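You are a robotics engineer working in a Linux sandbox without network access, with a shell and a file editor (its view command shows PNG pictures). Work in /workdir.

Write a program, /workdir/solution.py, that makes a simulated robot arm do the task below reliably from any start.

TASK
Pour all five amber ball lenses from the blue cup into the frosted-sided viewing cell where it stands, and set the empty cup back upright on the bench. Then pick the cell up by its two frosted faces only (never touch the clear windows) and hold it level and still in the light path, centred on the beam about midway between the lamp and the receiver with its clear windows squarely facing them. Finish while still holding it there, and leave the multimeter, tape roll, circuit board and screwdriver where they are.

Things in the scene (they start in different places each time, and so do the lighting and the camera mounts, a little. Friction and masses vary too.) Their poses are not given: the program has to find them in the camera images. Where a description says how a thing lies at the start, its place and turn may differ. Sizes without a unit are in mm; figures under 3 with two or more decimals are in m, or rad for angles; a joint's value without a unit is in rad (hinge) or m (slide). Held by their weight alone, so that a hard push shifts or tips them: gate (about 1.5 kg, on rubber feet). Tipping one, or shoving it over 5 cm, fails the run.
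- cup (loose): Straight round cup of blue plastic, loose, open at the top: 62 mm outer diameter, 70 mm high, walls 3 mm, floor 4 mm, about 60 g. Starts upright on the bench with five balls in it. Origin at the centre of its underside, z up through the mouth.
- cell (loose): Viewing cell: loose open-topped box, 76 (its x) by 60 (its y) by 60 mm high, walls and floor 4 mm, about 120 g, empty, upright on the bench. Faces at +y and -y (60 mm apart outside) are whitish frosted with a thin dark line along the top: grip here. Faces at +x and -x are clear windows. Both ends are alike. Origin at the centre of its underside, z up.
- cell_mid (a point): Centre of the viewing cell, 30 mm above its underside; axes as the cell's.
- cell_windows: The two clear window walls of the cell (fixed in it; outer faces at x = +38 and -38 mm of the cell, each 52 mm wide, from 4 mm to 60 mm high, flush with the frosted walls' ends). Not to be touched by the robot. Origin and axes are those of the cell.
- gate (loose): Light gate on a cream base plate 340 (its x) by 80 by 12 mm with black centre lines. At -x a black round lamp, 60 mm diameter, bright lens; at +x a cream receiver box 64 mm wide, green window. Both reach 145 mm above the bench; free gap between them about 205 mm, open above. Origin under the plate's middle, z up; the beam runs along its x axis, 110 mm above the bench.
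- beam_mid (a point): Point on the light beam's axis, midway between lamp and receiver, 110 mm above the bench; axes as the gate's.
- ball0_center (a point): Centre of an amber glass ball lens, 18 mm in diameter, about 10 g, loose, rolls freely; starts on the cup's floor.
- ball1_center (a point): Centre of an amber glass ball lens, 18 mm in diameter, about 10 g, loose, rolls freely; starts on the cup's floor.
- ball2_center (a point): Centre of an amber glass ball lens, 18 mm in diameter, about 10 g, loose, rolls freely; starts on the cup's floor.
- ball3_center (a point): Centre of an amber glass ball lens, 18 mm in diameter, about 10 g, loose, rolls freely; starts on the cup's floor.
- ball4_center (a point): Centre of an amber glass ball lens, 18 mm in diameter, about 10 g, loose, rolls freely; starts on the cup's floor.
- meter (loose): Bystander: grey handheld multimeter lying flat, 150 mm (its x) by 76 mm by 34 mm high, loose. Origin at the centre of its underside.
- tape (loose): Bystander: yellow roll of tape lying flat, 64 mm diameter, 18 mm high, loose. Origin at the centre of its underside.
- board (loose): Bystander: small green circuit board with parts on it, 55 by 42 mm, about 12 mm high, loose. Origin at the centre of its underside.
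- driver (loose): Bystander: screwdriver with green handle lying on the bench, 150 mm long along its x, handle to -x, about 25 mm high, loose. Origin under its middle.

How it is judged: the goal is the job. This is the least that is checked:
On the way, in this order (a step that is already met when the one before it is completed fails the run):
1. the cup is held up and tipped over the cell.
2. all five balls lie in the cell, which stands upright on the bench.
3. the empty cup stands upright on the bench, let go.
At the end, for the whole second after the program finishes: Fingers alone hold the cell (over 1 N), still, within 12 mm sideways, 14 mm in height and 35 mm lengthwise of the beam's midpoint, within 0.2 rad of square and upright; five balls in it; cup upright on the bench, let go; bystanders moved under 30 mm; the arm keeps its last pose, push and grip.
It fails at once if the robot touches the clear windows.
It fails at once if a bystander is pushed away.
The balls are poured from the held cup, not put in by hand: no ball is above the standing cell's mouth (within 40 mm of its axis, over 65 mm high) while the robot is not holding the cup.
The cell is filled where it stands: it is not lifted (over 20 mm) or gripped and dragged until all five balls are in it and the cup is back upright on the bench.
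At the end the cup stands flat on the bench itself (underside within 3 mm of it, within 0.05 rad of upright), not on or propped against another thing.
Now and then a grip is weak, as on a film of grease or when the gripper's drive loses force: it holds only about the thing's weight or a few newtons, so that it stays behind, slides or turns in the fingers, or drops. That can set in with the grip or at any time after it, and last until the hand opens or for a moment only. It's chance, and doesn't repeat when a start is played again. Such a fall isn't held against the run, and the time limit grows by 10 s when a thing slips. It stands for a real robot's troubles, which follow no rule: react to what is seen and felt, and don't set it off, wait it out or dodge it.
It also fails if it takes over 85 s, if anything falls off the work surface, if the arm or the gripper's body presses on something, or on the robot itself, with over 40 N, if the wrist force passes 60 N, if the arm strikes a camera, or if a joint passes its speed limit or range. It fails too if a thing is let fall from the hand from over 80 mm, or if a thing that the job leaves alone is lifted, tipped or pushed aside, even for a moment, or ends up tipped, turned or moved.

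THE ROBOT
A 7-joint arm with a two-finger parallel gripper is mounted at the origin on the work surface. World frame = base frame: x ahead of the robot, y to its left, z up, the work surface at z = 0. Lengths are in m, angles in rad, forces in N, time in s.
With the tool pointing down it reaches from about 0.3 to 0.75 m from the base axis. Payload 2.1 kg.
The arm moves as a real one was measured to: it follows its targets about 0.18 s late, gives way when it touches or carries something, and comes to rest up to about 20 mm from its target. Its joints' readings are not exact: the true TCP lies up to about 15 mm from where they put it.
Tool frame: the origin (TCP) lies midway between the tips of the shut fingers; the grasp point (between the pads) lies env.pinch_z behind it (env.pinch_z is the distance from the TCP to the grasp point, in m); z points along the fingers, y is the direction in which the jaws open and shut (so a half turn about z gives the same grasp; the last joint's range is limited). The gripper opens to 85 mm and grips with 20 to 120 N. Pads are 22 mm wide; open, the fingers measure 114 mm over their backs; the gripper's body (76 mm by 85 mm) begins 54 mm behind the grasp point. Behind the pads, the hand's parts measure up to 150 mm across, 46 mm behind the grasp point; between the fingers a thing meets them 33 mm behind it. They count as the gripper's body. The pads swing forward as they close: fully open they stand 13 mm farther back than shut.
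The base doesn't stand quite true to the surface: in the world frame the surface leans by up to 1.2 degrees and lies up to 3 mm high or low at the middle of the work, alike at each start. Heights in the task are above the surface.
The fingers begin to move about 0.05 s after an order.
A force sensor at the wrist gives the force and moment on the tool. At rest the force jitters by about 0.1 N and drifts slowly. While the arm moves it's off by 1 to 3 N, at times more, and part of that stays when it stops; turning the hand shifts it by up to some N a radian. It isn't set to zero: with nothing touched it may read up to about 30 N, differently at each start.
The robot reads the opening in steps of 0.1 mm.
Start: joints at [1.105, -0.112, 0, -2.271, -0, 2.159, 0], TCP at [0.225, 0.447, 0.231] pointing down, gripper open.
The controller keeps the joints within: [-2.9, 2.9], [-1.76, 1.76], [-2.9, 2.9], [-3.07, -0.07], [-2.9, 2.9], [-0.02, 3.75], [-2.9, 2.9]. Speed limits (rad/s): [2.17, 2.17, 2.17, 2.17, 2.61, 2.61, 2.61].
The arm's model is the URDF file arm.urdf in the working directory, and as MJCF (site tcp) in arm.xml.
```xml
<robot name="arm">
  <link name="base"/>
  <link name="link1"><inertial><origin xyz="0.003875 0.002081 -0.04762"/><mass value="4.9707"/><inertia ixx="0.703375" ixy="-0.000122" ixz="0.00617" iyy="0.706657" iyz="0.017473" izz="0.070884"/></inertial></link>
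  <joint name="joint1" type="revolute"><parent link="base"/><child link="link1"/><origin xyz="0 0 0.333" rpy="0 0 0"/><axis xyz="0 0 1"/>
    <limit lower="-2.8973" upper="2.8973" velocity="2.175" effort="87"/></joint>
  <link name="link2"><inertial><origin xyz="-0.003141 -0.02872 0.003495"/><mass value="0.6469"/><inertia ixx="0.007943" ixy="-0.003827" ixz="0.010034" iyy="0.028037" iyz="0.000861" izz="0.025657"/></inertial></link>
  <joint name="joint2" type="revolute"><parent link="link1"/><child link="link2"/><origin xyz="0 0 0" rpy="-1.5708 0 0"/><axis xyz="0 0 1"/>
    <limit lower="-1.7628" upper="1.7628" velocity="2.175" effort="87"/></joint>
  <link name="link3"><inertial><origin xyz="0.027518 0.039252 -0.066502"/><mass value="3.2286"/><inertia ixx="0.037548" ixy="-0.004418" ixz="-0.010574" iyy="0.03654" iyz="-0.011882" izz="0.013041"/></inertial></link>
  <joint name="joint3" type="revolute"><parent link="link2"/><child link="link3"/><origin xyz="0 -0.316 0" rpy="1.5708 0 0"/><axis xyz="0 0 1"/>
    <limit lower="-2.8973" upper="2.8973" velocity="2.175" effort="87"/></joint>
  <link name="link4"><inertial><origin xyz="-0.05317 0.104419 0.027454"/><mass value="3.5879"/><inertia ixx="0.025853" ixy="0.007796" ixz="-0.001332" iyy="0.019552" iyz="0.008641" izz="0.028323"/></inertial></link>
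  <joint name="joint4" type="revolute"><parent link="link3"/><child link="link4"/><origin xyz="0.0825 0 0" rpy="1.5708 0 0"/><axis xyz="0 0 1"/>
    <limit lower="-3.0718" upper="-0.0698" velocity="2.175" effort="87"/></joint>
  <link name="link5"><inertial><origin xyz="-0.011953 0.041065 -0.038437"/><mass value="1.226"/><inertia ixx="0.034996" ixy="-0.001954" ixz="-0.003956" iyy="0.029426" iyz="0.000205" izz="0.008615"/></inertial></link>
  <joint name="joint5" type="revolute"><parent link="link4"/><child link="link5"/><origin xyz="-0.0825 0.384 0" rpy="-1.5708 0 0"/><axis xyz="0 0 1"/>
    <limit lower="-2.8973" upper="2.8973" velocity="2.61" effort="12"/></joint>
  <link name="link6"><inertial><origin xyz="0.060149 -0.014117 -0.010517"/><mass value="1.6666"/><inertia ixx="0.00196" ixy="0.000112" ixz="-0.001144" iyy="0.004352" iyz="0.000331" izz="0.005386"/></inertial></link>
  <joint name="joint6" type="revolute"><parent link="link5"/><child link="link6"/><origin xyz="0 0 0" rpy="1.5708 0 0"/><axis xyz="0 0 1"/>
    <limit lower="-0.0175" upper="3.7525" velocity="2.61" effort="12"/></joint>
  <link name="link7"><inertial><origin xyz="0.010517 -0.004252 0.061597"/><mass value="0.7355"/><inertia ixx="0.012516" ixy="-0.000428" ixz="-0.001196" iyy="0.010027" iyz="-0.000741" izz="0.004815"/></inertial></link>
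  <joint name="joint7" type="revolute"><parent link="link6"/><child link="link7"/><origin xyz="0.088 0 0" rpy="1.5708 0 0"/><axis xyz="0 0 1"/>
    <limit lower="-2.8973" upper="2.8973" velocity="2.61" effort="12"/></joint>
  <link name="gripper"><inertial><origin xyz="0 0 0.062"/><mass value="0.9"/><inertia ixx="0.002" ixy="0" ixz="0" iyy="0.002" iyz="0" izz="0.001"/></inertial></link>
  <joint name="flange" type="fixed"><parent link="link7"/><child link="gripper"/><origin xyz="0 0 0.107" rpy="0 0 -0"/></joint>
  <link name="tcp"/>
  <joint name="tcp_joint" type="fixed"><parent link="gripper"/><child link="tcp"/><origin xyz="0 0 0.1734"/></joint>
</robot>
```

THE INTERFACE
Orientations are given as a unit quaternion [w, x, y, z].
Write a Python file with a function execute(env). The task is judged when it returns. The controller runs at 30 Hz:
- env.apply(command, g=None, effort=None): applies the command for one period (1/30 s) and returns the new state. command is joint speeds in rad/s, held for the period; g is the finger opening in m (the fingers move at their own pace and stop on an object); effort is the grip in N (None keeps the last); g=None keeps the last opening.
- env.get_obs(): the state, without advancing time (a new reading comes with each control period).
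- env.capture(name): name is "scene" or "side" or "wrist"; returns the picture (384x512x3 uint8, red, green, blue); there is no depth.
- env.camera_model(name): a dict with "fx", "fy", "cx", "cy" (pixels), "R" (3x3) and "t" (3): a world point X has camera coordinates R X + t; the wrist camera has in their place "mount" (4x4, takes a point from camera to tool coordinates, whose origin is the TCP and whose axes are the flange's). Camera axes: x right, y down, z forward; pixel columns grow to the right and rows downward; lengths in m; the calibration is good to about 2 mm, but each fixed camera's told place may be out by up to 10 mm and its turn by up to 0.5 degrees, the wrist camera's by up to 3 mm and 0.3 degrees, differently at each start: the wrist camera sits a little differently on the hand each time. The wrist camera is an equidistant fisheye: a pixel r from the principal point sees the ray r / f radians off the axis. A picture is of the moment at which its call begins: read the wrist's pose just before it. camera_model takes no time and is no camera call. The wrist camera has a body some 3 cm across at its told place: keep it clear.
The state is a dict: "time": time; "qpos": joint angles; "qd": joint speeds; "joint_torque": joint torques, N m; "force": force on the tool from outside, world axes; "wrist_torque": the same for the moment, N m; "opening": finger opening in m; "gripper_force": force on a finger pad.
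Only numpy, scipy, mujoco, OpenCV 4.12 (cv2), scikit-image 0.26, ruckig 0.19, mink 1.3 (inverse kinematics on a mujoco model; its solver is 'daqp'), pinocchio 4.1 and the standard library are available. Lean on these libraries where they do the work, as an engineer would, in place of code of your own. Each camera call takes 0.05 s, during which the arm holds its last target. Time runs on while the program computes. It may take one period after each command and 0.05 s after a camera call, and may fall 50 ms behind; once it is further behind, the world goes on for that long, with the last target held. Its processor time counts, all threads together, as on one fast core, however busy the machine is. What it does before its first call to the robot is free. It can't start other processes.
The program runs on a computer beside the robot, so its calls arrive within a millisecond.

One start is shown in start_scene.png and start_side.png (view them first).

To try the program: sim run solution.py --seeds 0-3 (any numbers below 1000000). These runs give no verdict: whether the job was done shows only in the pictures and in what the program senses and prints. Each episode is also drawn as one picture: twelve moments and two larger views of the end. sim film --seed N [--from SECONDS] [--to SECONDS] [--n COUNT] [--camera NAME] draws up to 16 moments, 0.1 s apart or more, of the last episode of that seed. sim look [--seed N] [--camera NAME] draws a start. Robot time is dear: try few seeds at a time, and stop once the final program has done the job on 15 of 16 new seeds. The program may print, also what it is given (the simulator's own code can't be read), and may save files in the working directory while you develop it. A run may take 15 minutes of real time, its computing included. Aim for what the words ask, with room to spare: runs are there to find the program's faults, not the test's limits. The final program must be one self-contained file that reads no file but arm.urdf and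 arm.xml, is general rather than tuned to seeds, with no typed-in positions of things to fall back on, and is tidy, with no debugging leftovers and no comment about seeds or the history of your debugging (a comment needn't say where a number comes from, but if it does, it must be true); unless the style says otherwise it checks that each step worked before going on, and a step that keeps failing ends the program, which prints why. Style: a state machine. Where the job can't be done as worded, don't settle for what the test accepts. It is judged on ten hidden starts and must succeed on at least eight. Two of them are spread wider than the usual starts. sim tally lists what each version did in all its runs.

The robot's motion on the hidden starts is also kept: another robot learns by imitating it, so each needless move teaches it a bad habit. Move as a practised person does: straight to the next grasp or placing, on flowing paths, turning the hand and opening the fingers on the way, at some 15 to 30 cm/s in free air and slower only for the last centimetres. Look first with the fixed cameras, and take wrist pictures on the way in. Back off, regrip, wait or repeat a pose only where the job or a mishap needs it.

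```bash
cd /workdir; ls -la; cat arm.xml; sim --help; nproc; python -V
```

View /workdir/start_scene.png

View /workdir/start_side.png

```text
total 564
drwxr-xr-x  3 agent agent   4096 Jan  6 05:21 .
drwxr-xr-x 23 root  root    4096 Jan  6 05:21 ..
-rw-r--r--  1 agent agent   3563 Jan  1  1970 arm.urdf
-rw-r--r--  1 agent agent   2535 Jan  1  1970 arm.xml
drwxr-xr-x  2 agent agent   4096 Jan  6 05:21 pics
-rw-r--r--  1 agent agent 281085 Jan  1  1970 start_scene.png
-rw-r--r--  1 agent agent 273474 Jan  1  1970 start_side.png
<mujoco model="arm">
  <compiler angle="radian" eulerseq="XYZ"/>
  <worldbody>
    <body name="link1" pos="0 0 0.333" euler="0 0 0">
      <joint name="joint1" axis="0 0 1" range="-2.8973 2.8973" armature="0.0347"/>
      <inertial pos="0.003875 0.002081 -0.04762" mass="4.9707" fullinertia="0.703375 0.706657 0.070884 -0.000122 0.00617 0.017473"/>
      <body name="link2" pos="0 0 0" euler="-1.5708 0 0">
        <joint name="joint2" axis="0 0 1" range="-1.7628 1.7628" armature="0.0878"/>
        <inertial pos="-0.003141 -0.02872 0.003495" mass="0.6469" fullinertia="0.007943 0.028037 0.025657 -0.003827 0.010034 0.000861"/>
        <body name="link3" pos="0 -0.316 0" euler="1.5708 0 0">
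          <joint name="joint3" axis="0 0 1" range="-2.8973 2.8973" armature="0.0958"/>
          <inertial pos="0.027518 0.039252 -0.066502" mass="3.2286" fullinertia="0.037548 0.03654 0.013041 -0.004418 -0.010574 -0.011882"/>
          <body name="link4" pos="0.0825 0 0" euler="1.5708 0 0">
            <joint name="joint4" axis="0 0 1" range="-3.0718 -0.0698" armature="0.032"/>
            <inertial pos="-0.05317 0.104419 0.027454" mass="3.5879" fullinertia="0.025853 0.019552 0.028323 0.007796 -0.001332 0.008641"/>
            <body name="link5" pos="-0.0825 0.384 0" euler="-1.5708 0 0">
              <joint name="joint5" axis="0 0 1" range="-2.8973 2.8973" armature="0.0621"/>
              <inertial pos="-0.011953 0.041065 -0.038437" mass="1.226" fullinertia="0.034996 0.029426 0.008615 -0.001954 -0.003956 0.000205"/>
              <body name="link6" pos="0 0 0" euler="1.5708 0 0">
                <joint name="joint6" axis="0 0 1" range="-0.0175 3.7525" armature="0.0664"/>
                <inertial pos="0.060149 -0.014117 -0.010517" mass="1.6666" fullinertia="0.00196 0.004352 0.005386 0.000112 -0.001144 0.000331"/>
                <body name="link7" pos="0.088 0 0" euler="1.5708 0 0">
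                  <joint name="joint7" axis="0 0 1" range="-2.8973 2.8973" armature="0.021"/>
                  <inertial pos="0.010517 -0.004252 0.061597" mass="0.7355" fullinertia="0.012516 0.010027 0.004815 -0.000428 -0.001196 -0.000741"/>
                  <body name="gripper" pos="0 0 0.107" euler="0 0 -0">
                    <inertial pos="0 0 0.062" mass="0.9" diaginertia="0.002 0.002 0.001"/>
                    <site name="tcp" pos="0 0 0.1734"/>
                  </body>
                </body>
              </body>
            </body>
          </body>
        </body>
      </body>
    </body>
  </worldbody>
</mujoco>usage: sim [-h] {run,look,film,tally} ...

positional arguments:
  {run,look,film,tally}

options:
  -h, --help            show this help message and exit
4
Python 3.13.15
```

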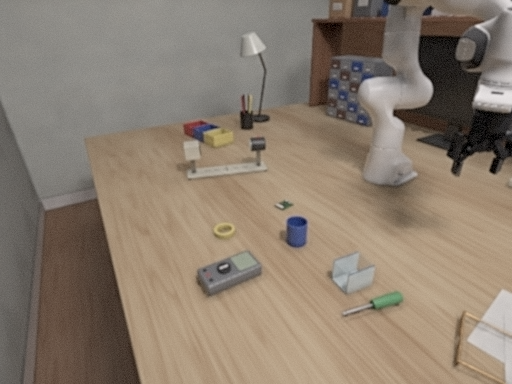

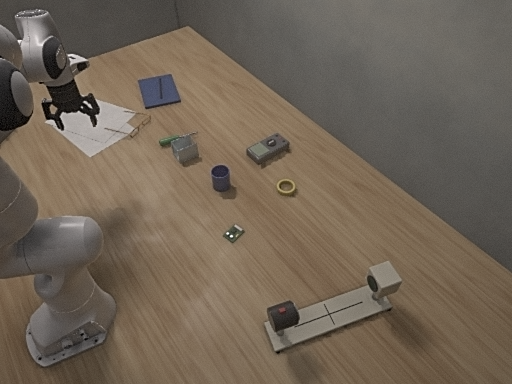

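```bash
cd /workdir; sim run --help; sim look --help; sim film --help; sim tally --help; ls pics; for s in 0 1 2 3 4 5; do sim look --seed $s; done; ls pics
```

```text
usage: sim run [-h] [--seeds SEEDS] [--film] program

positional arguments:
  program

options:
  -h, --help     show this help message and exit
  --seeds SEEDS
  --film
usage: sim look [-h] [--seed SEED] [--camera CAMERA]

options:
  -h, --help       show this help message and exit
  --seed SEED
  --camera CAMERA
usage: sim film [-h] [--seed SEED] [--from START] [--to STOP] [--n N]
                [--camera CAMERA]

options:
  -h, --help       show this help message and exit
  --seed SEED
  --from START
  --to STOP
  --n N
  --camera CAMERA
usage: sim tally [-h] [program]

positional arguments:
  program

options:
  -h, --help  show this help message and exit
picture: /workdir/pics/look_1.png
picture: /workdir/pics/look_2.png
picture: /workdir/pics/look_3.png
picture: /workdir/pics/look_4.png
picture: /workdir/pics/look_5.png
picture: /workdir/pics/look_6.png
look_1.png
look_2.png
look_3.png
look_4.png
look_5.png
look_6.png
```

```bash
cd /workdir; python -c "
import cv2,numpy as np
a=[cv2.imread(f'pics/look_{i}.png') for i in range(1,7)]
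print(a[0].shape)
cv2.imwrite('m.png',np.vstack([np.hstack(a[0:2]),np.hstack(a[2:4]),np.hstack(a[4:6])]))"
```

View /workdir/m.png

```text
(384, 512, 3)
```

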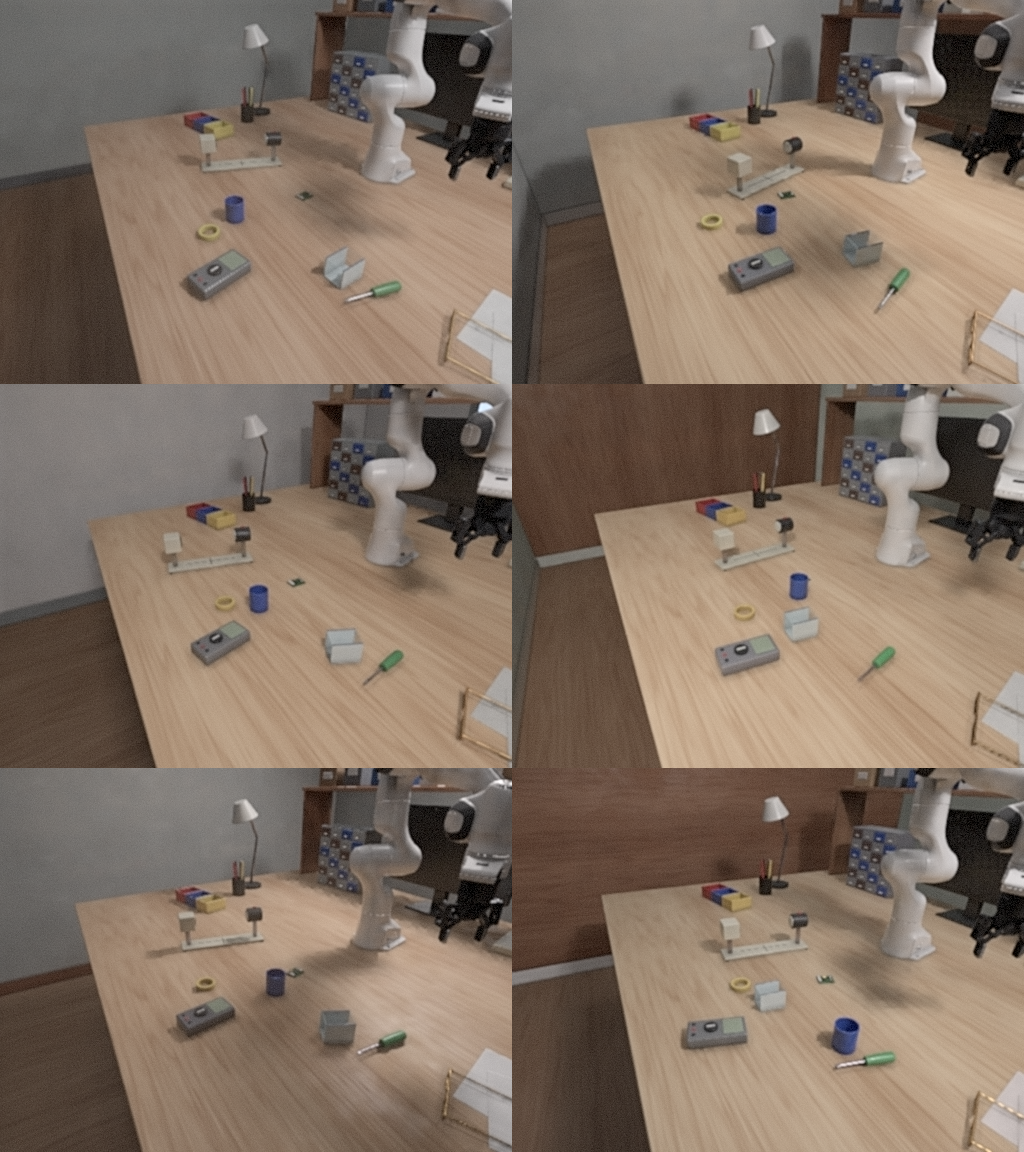

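```bash
cd /workdir; mkdir -p data; cat > probe0.py <<'E'
import numpy as np, pickle, os, glob
def execute(env):
    d={'obs':env.get_obs(),'pinch':env.pinch_z}
    for n in ('scene','side','wrist'):
        d[n]=env.capture(n); d[n+'_m']=env.camera_model(n)
    k=len(glob.glob('/workdir/data/s_*.pkl'))
    import time
    pickle.dump(d,open('/workdir/data/s_%d.pkl'%(time.time()*1000),'wb'))
    np.set_printoptions(precision=4,suppress=True)
    print(d['obs'],d['pinch'],[a for a in dir(env) if a[0]!='_'])
    for n in ('scene','side','wrist'): print(n,d[n+'_m'])
E
time sim run probe0.py --seeds 0-1; ls data pics
```

```text
seed 0: ran (1.45 s)
  peaks (forces smoothed over 0.04 s; joint_speed as a share of its limit): {'wrist_N': 0.05, 'joint_speed': 0.0}
  printed:
    {'time': 0.0, 'qpos': array([ 1.105 , -0.1063,  0.    , -2.2708, -0.    ,  2.1593,  0.    ]), 'qd': array([-0.0028, -0.0012, -0.0022,  0.0002,  0.0012,  0.0036,  0.0005]), 'joint_torque': array([ -0.0149, -27.2629,  -0.1069,  22.7873,   0.5719,   2.5514,
             0.0533]), 'force': array([ 2.345 ,  4.4527, -7.4548]), 'wrist_torque': array([ 0.1074, -0.1398, -0.0516]), 'gripper_force': 0.0, 'opening': 0.085386} 0.0187 ['IKError', 'apply', 'camera_model', 'capture', 'get_obs', 'pinch_z']
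    scene {'fx': 324.04824454073935, 'fy': 324.04824454073935, 'cx': 258.2870024989893, 'cy': 192.86037943552756, 'R': array([[-0.8776,  0.4792,  0.0117],
           [ 0.2333,  0.4482, -0.863 ],
           [-0.4188, -0.7547, -0.5051]]), 't': array([ 0.4836, -0.0704,  1.3268])}
    side {'fx': 397.8433844790578, 'fy': 397.8433844790578, 'cx': 260.4439471183767, 'cy': 191.5338182576609, 'R': array([[ 0.8029, -0.5961,  0.0002],
           [-0.442 , -0.5955, -0.6708],
           [ 0.4   ,  0.5385, -0.7416]]), 't': array([-0.4602,  0.3184,  1.045 ])}
    wrist {'fx': 297.3186396354542, 'fy': 297.3186396354542, 'cx': 253.1275361004443, 'cy': 191.93611577833528, 'mount': array([[ 0.0001,  0.9579,  0.2872, -0.0728],
           [-1.    , -0.0003,  0.0013,  0.0082],
           [ 0.0013, -0.2872,  0.9579, -0.1438],
           [ 0.    ,  0.    ,  0.    ,  1.    ]])}
seed 1: ran (1.45 s)
  peaks (forces smoothed over 0.04 s; joint_speed as a share of its limit): {'wrist_N': 0.05, 'joint_speed': 0.0}
  printed:
    {'time': 0.0, 'qpos': array([ 1.105 , -0.1063,  0.    , -2.2708,  0.    ,  2.1593, -0.    ]), 'qd': array([-0.0024, -0.0001,  0.003 ,  0.0026,  0.0015,  0.0015,  0.0013]), 'joint_torque': array([ -0.0124, -27.244 ,  -0.0979,  22.8098,   0.5887,   2.5586,
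             0.053 ]), 'force': array([ 0.648 , -4.2837, -1.9234]), 'wrist_torque': array([-0.0438,  0.0094, -0.0529]), 'gripper_force': 0.0, 'opening': 0.085386} 0.0187 ['IKError', 'apply', 'camera_model', 'capture', 'get_obs', 'pinch_z']
    scene {'fx': 324.04824454073935, 'fy': 324.04824454073935, 'cx': 258.2870024989893, 'cy': 192.86037943552756, 'R': array([[-0.8696,  0.4938,  0.0071],
           [ 0.2376,  0.4309, -0.8705],
           [-0.4329, -0.7553, -0.492 ]]), 't': array([ 0.4808, -0.0856,  1.2996])}
    side {'fx': 397.8433844790578, 'fy': 397.8433844790578, 'cx': 260.4439471183767, 'cy': 191.5338182576609, 'R': array([[ 0.7856, -0.6184, -0.0205],
           [-0.4741, -0.5803, -0.6622],
           [ 0.3976,  0.53  , -0.749 ]]), 't': array([-0.4434,  0.3404,  1.0511])}
    wrist {'fx': 297.3186396354542, 'fy': 297.3186396354542, 'cx': 253.1275361004443, 'cy': 191.93611577833528, 'mount': array([[ 0.0001,  0.9579,  0.2872, -0.0728],
           [-1.    , -0.0003,  0.0013,  0.0082],
           [ 0.0013, -0.2872,  0.9579, -0.1438],
           [ 0.    ,  0.    ,  0.    ,  1.    ]])}
2 run
data:
s_1799212944996.pkl
s_1799212945072.pkl

pics:
look_1.png
look_2.png
look_3.png
look_4.png
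look_5.png
look_6.png

real	0m2.902s
user	0m0.035s
sys	0m0.000s
```

```bash
cd /workdir; rm data/*; sed -i '/print/d' probe0.py; sim run probe0.py --seeds 0-39 | tail -3; python -c "
import glob,os,pickle,cv2,numpy as np
f=sorted(glob.glob('data/s_*.pkl'));print(len(f))
for i,x in enumerate(f): os.rename(x,'data/st%02d.pkl'%i)
D=[pickle.load(open('data/st%02d.pkl'%i,'rb')) for i in range(len(f))]
for c in ('scene','side','wrist'):
  cv2.imwrite(c+'.png',np.vstack([np.hstack([D[4*r+k][c][...,::-1] for k in range(4)]) for r in range(4)]))
for c in ('scene','side'):
  m=D[0][c+'_m'];print(-m['R'].T@m['t'])
"
```

View /workdir/side.png

View /workdir/wrist.png

```text
seed 39: ran (1.45 s)
  peaks (forces smoothed over 0.04 s; joint_speed as a share of its limit): {'wrist_N': 0.05, 'joint_speed': 0.0}
40 run
40
[0.99642444 0.80105383 0.60381838]
[ 0.09217683 -0.64747386  0.9886547 ]
```

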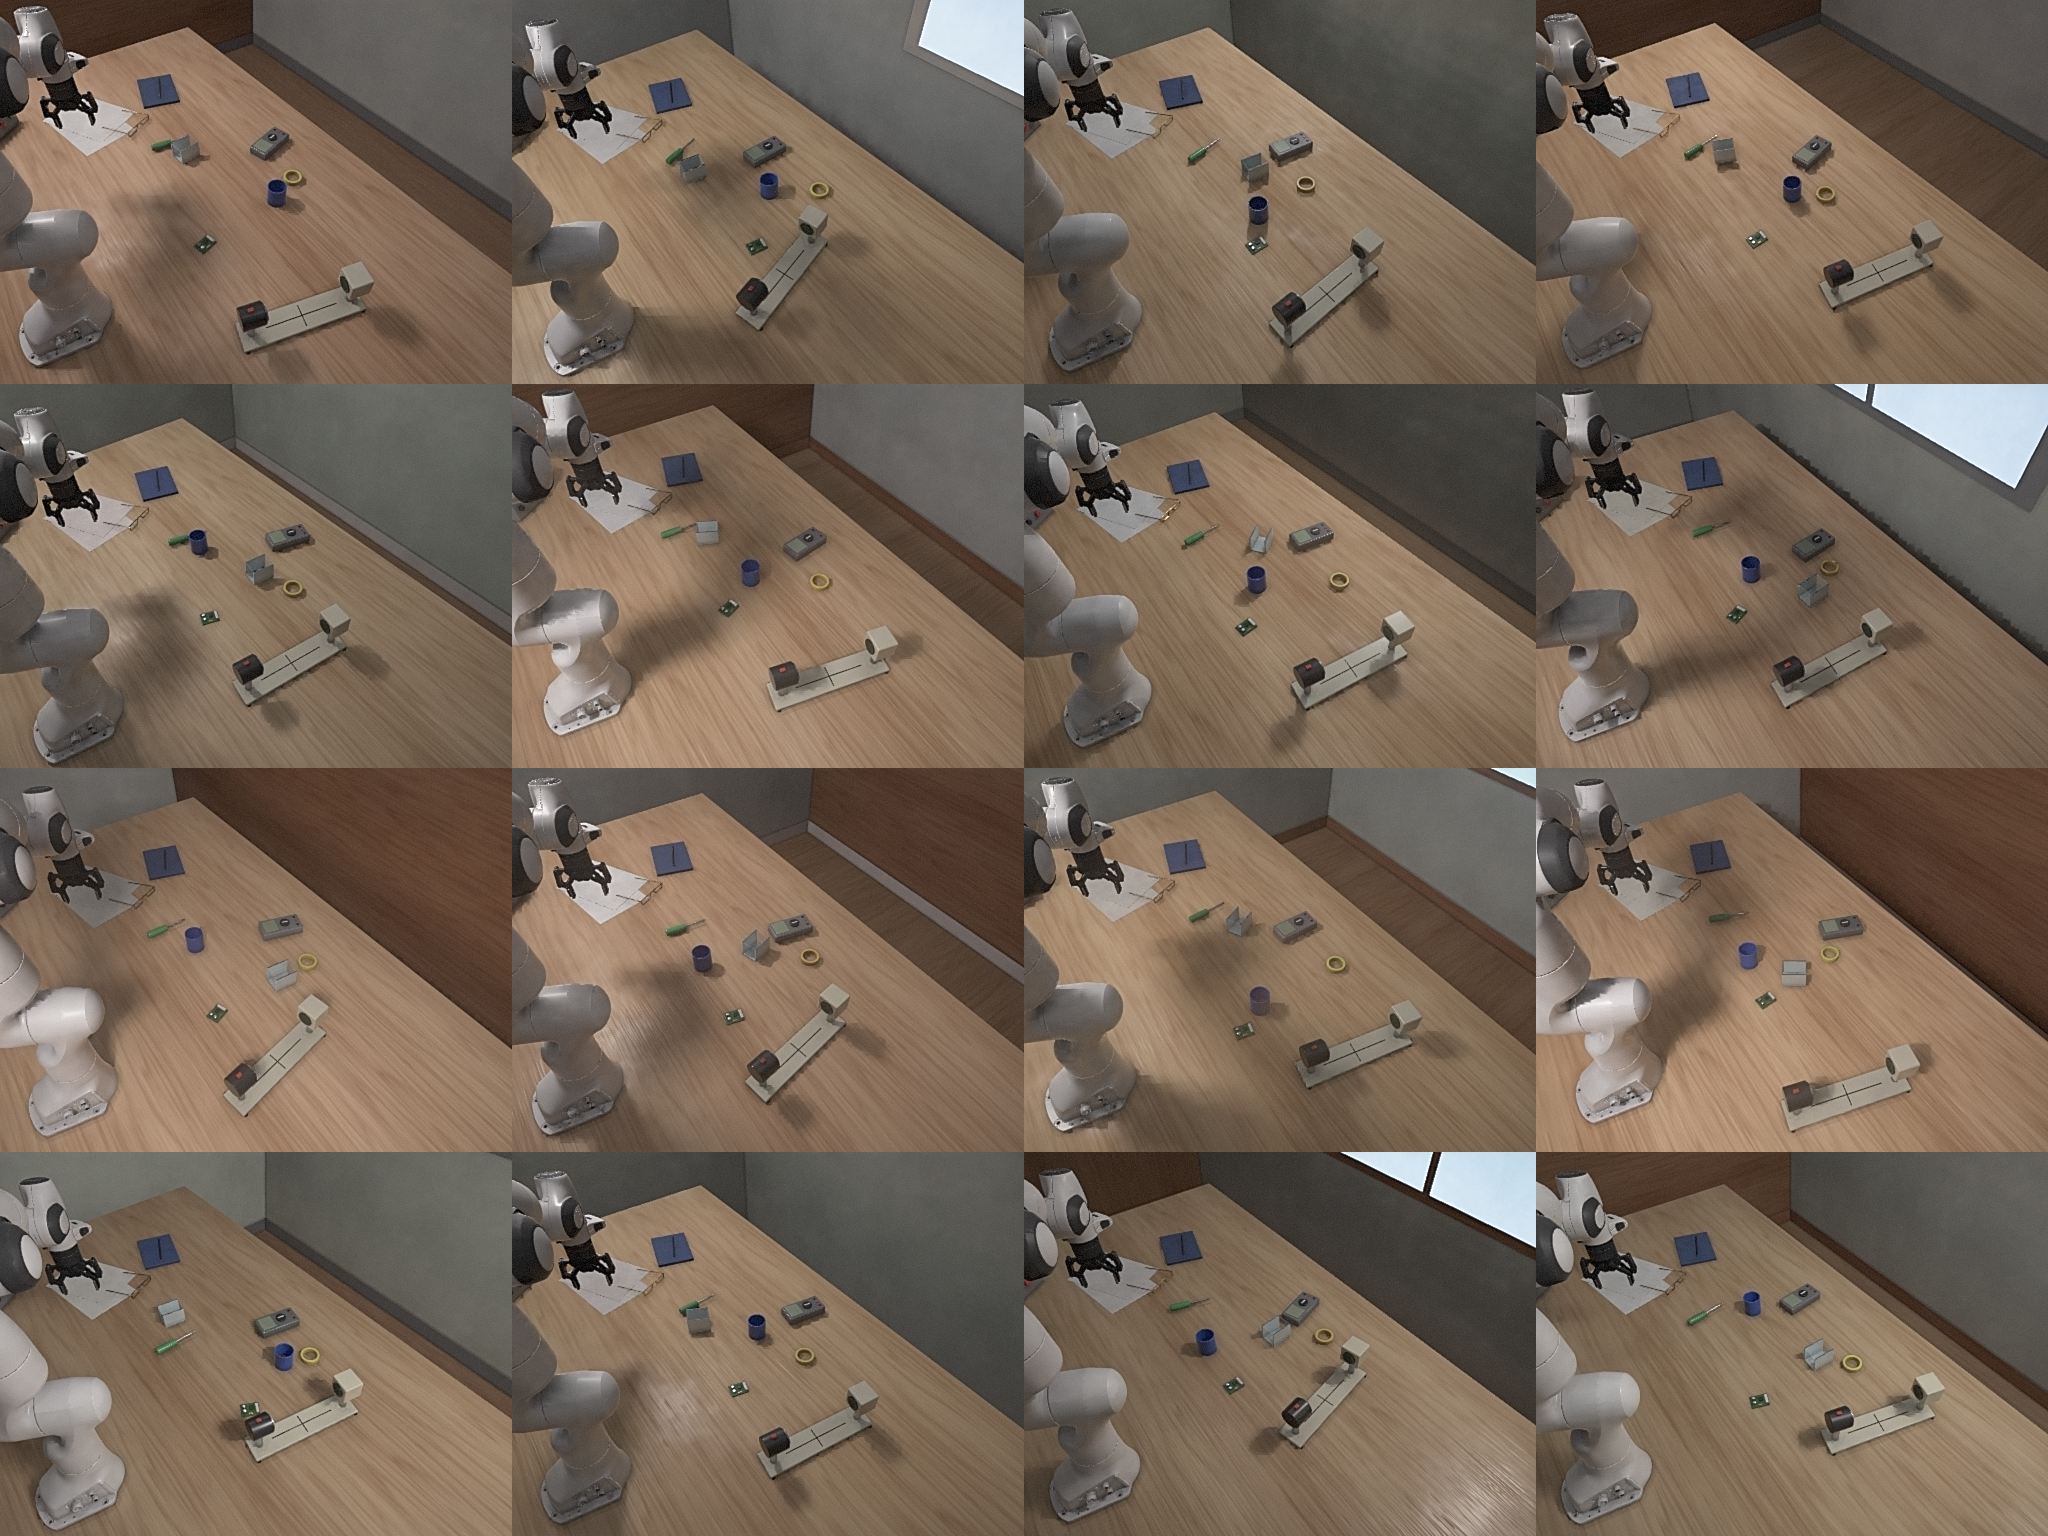

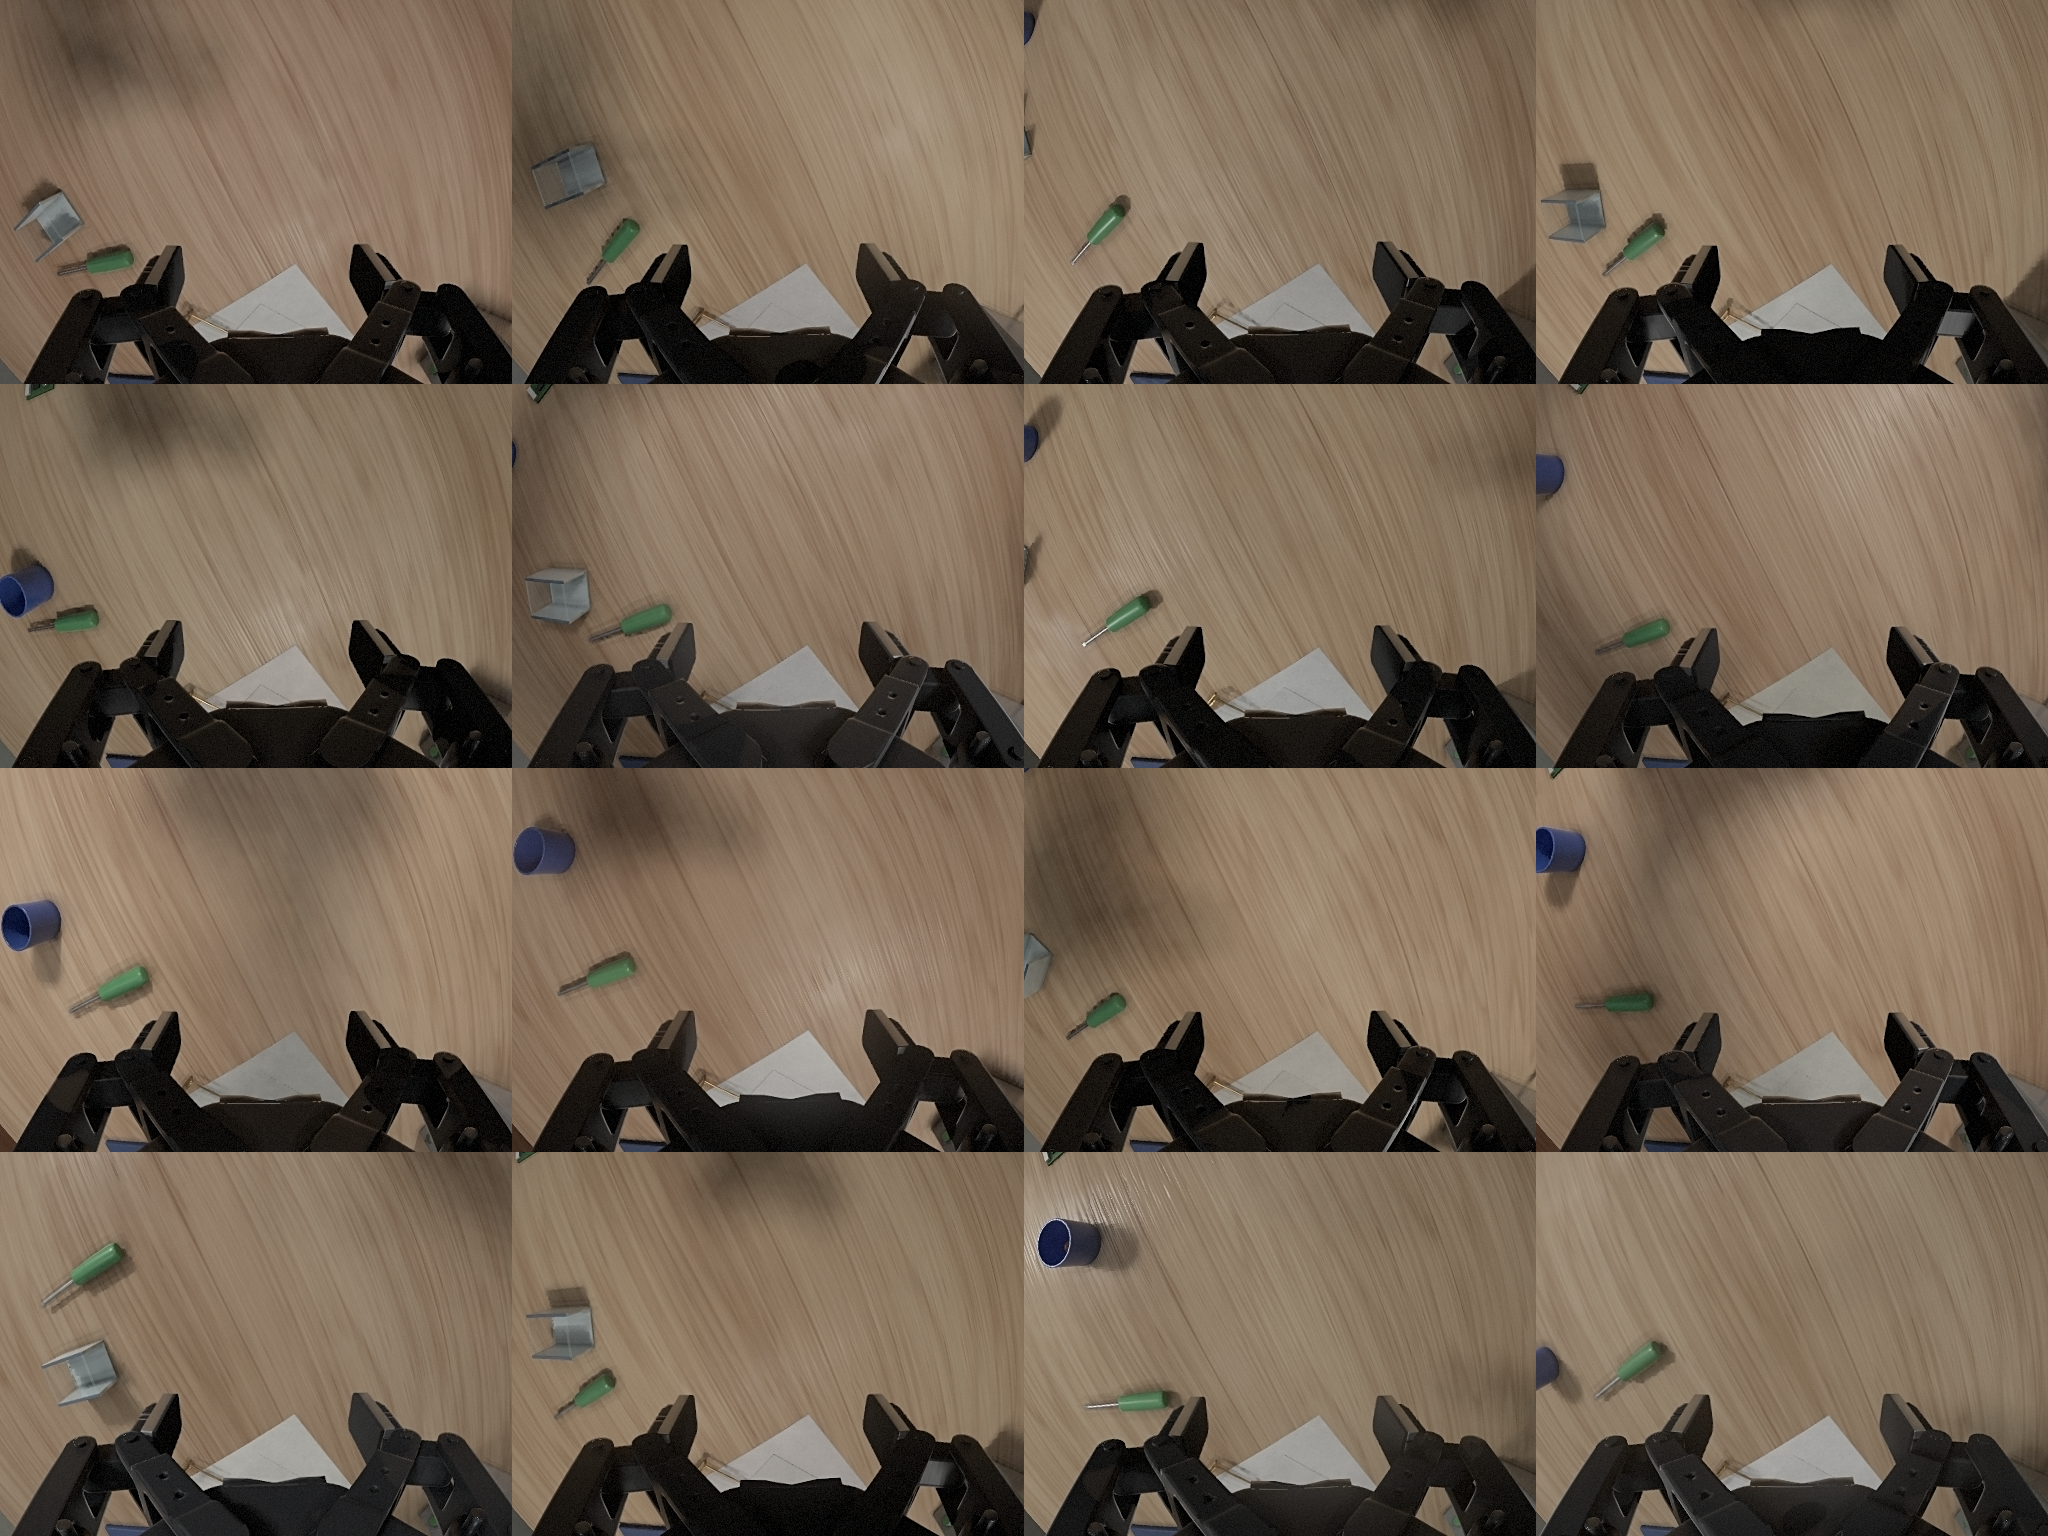

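```bash
cd /workdir; cat > t1.py <<'E'
import pickle,cv2,numpy as np
D=[pickle.load(open('data/st%02d.pkl'%i,'rb')) for i in range(40)]
rows=[]
for i in (0,6,10,14):
    r=[]
    for c,(x,y) in (('side',(130,110)),('scene',(140,100))):
        im=D[i][c][y:y+240,x:x+280]
        f=cv2.GaussianBlur(im.astype(np.float32),(0,0),0.6)+4
        L=np.log(f); a=L[...,2]-L[...,0]; b=L[...,1]-0.5*(L[...,0]+L[...,2])
        v=np.dstack([np.clip((a+0.7)*250,0,255)]*3).astype(np.uint8)
        r+= [im[...,::-1],v]
    rows.append(np.hstack(r))
cv2.imwrite('m.png',cv2.resize(np.vstack(rows),None,fx=1.8,fy=1.8,interpolation=cv2.INTER_CUBIC))
E
python t1.py
```

View /workdir/m.png

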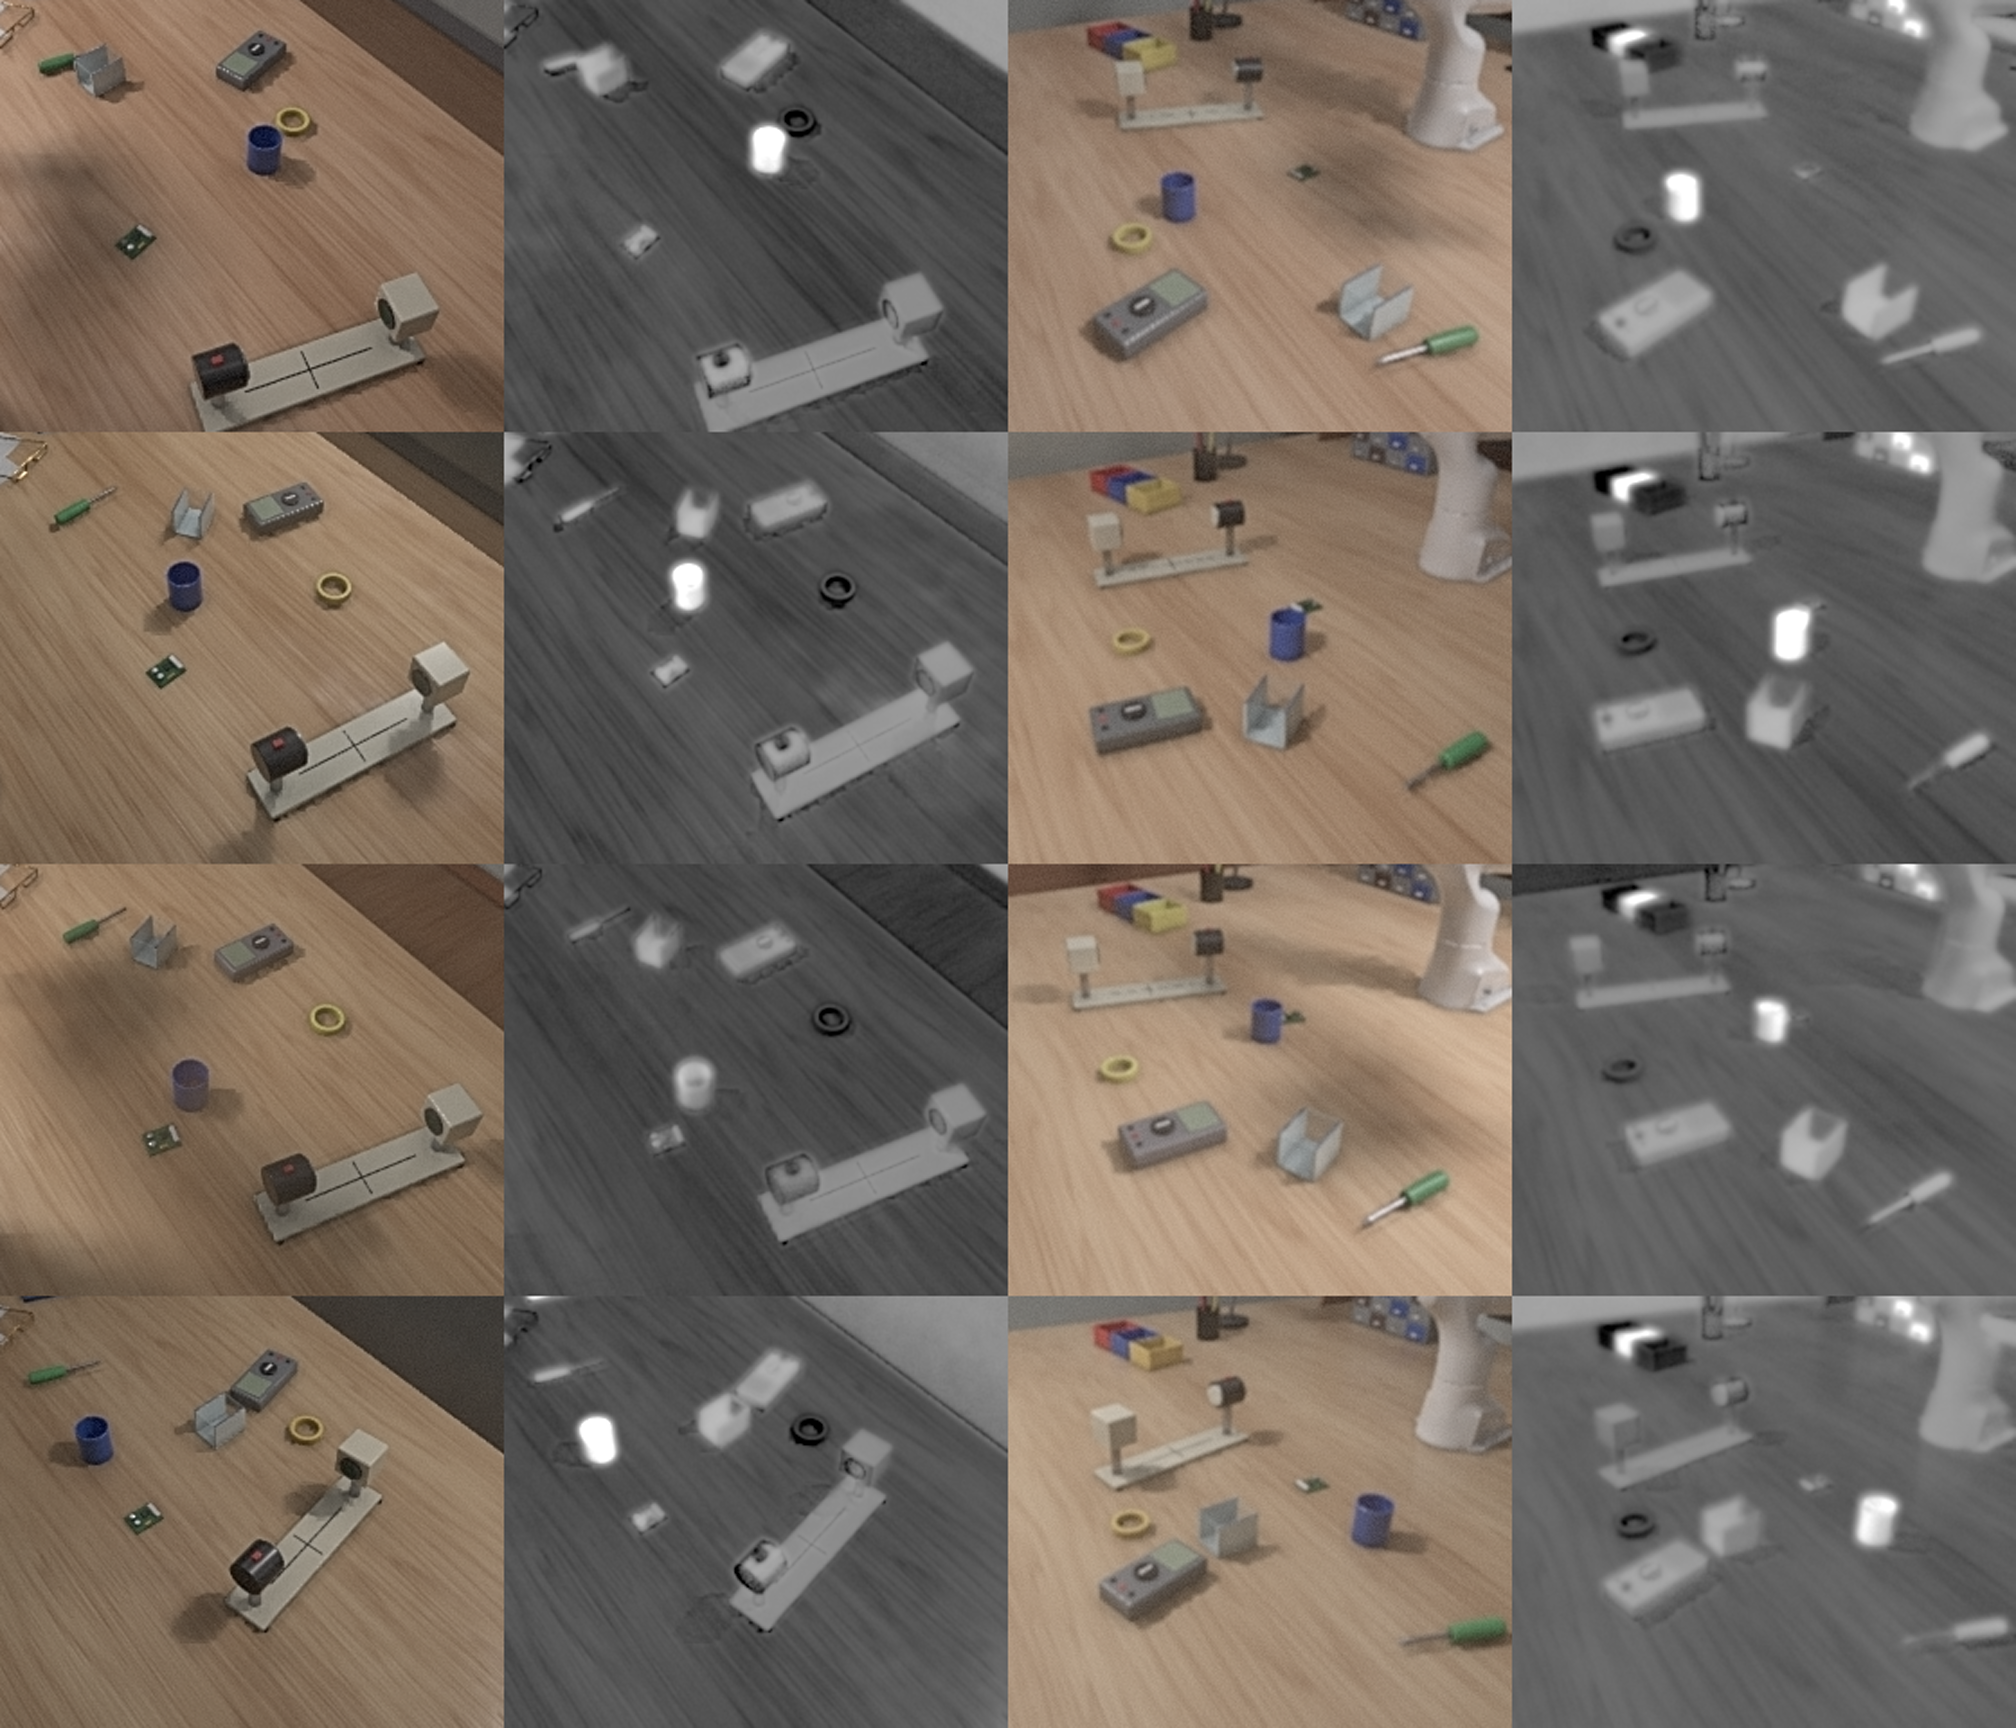

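```bash
cd /workdir; cat > t2.py <<'E'
import pickle,cv2,numpy as np
D=[pickle.load(open('data/st%02d.pkl'%i,'rb')) for i in range(40)]
xs=np.arange(0.85,0.1,-0.003); ys=np.arange(0.62,-0.62,-0.003)
X,Y=np.meshgrid(xs,ys,indexing='ij')
T=[]
for d in D[:30]:
    o=[]
    for c in ('side','scene'):
        m=d[c+'_m'];P=np.dstack([X,Y,X*0+0.01])@m['R'].T+m['t']
        u=(m['fx']*P[...,0]/P[...,2]+m['cx']).astype('f');v=(m['fy']*P[...,1]/P[...,2]+m['cy']).astype('f')
        L=np.log(cv2.GaussianBlur(d[c].astype('f'),(0,0),0.6)+4); a=cv2.remap(L[...,2]-L[...,0],u,v,1,borderMode=cv2.BORDER_REPLICATE)
        o.append(np.clip((a-np.median(a))*350+30,0,255))
    t=np.dstack([o[0],np.minimum(*o),o[1]]).astype('u1')
    t[::33,::33]=255
    T.append(t)
cv2.imwrite('m.png',np.vstack([np.hstack(T[5*r:5*r+5]) for r in range(6)]))
E
python t2.py
```

View /workdir/m.png

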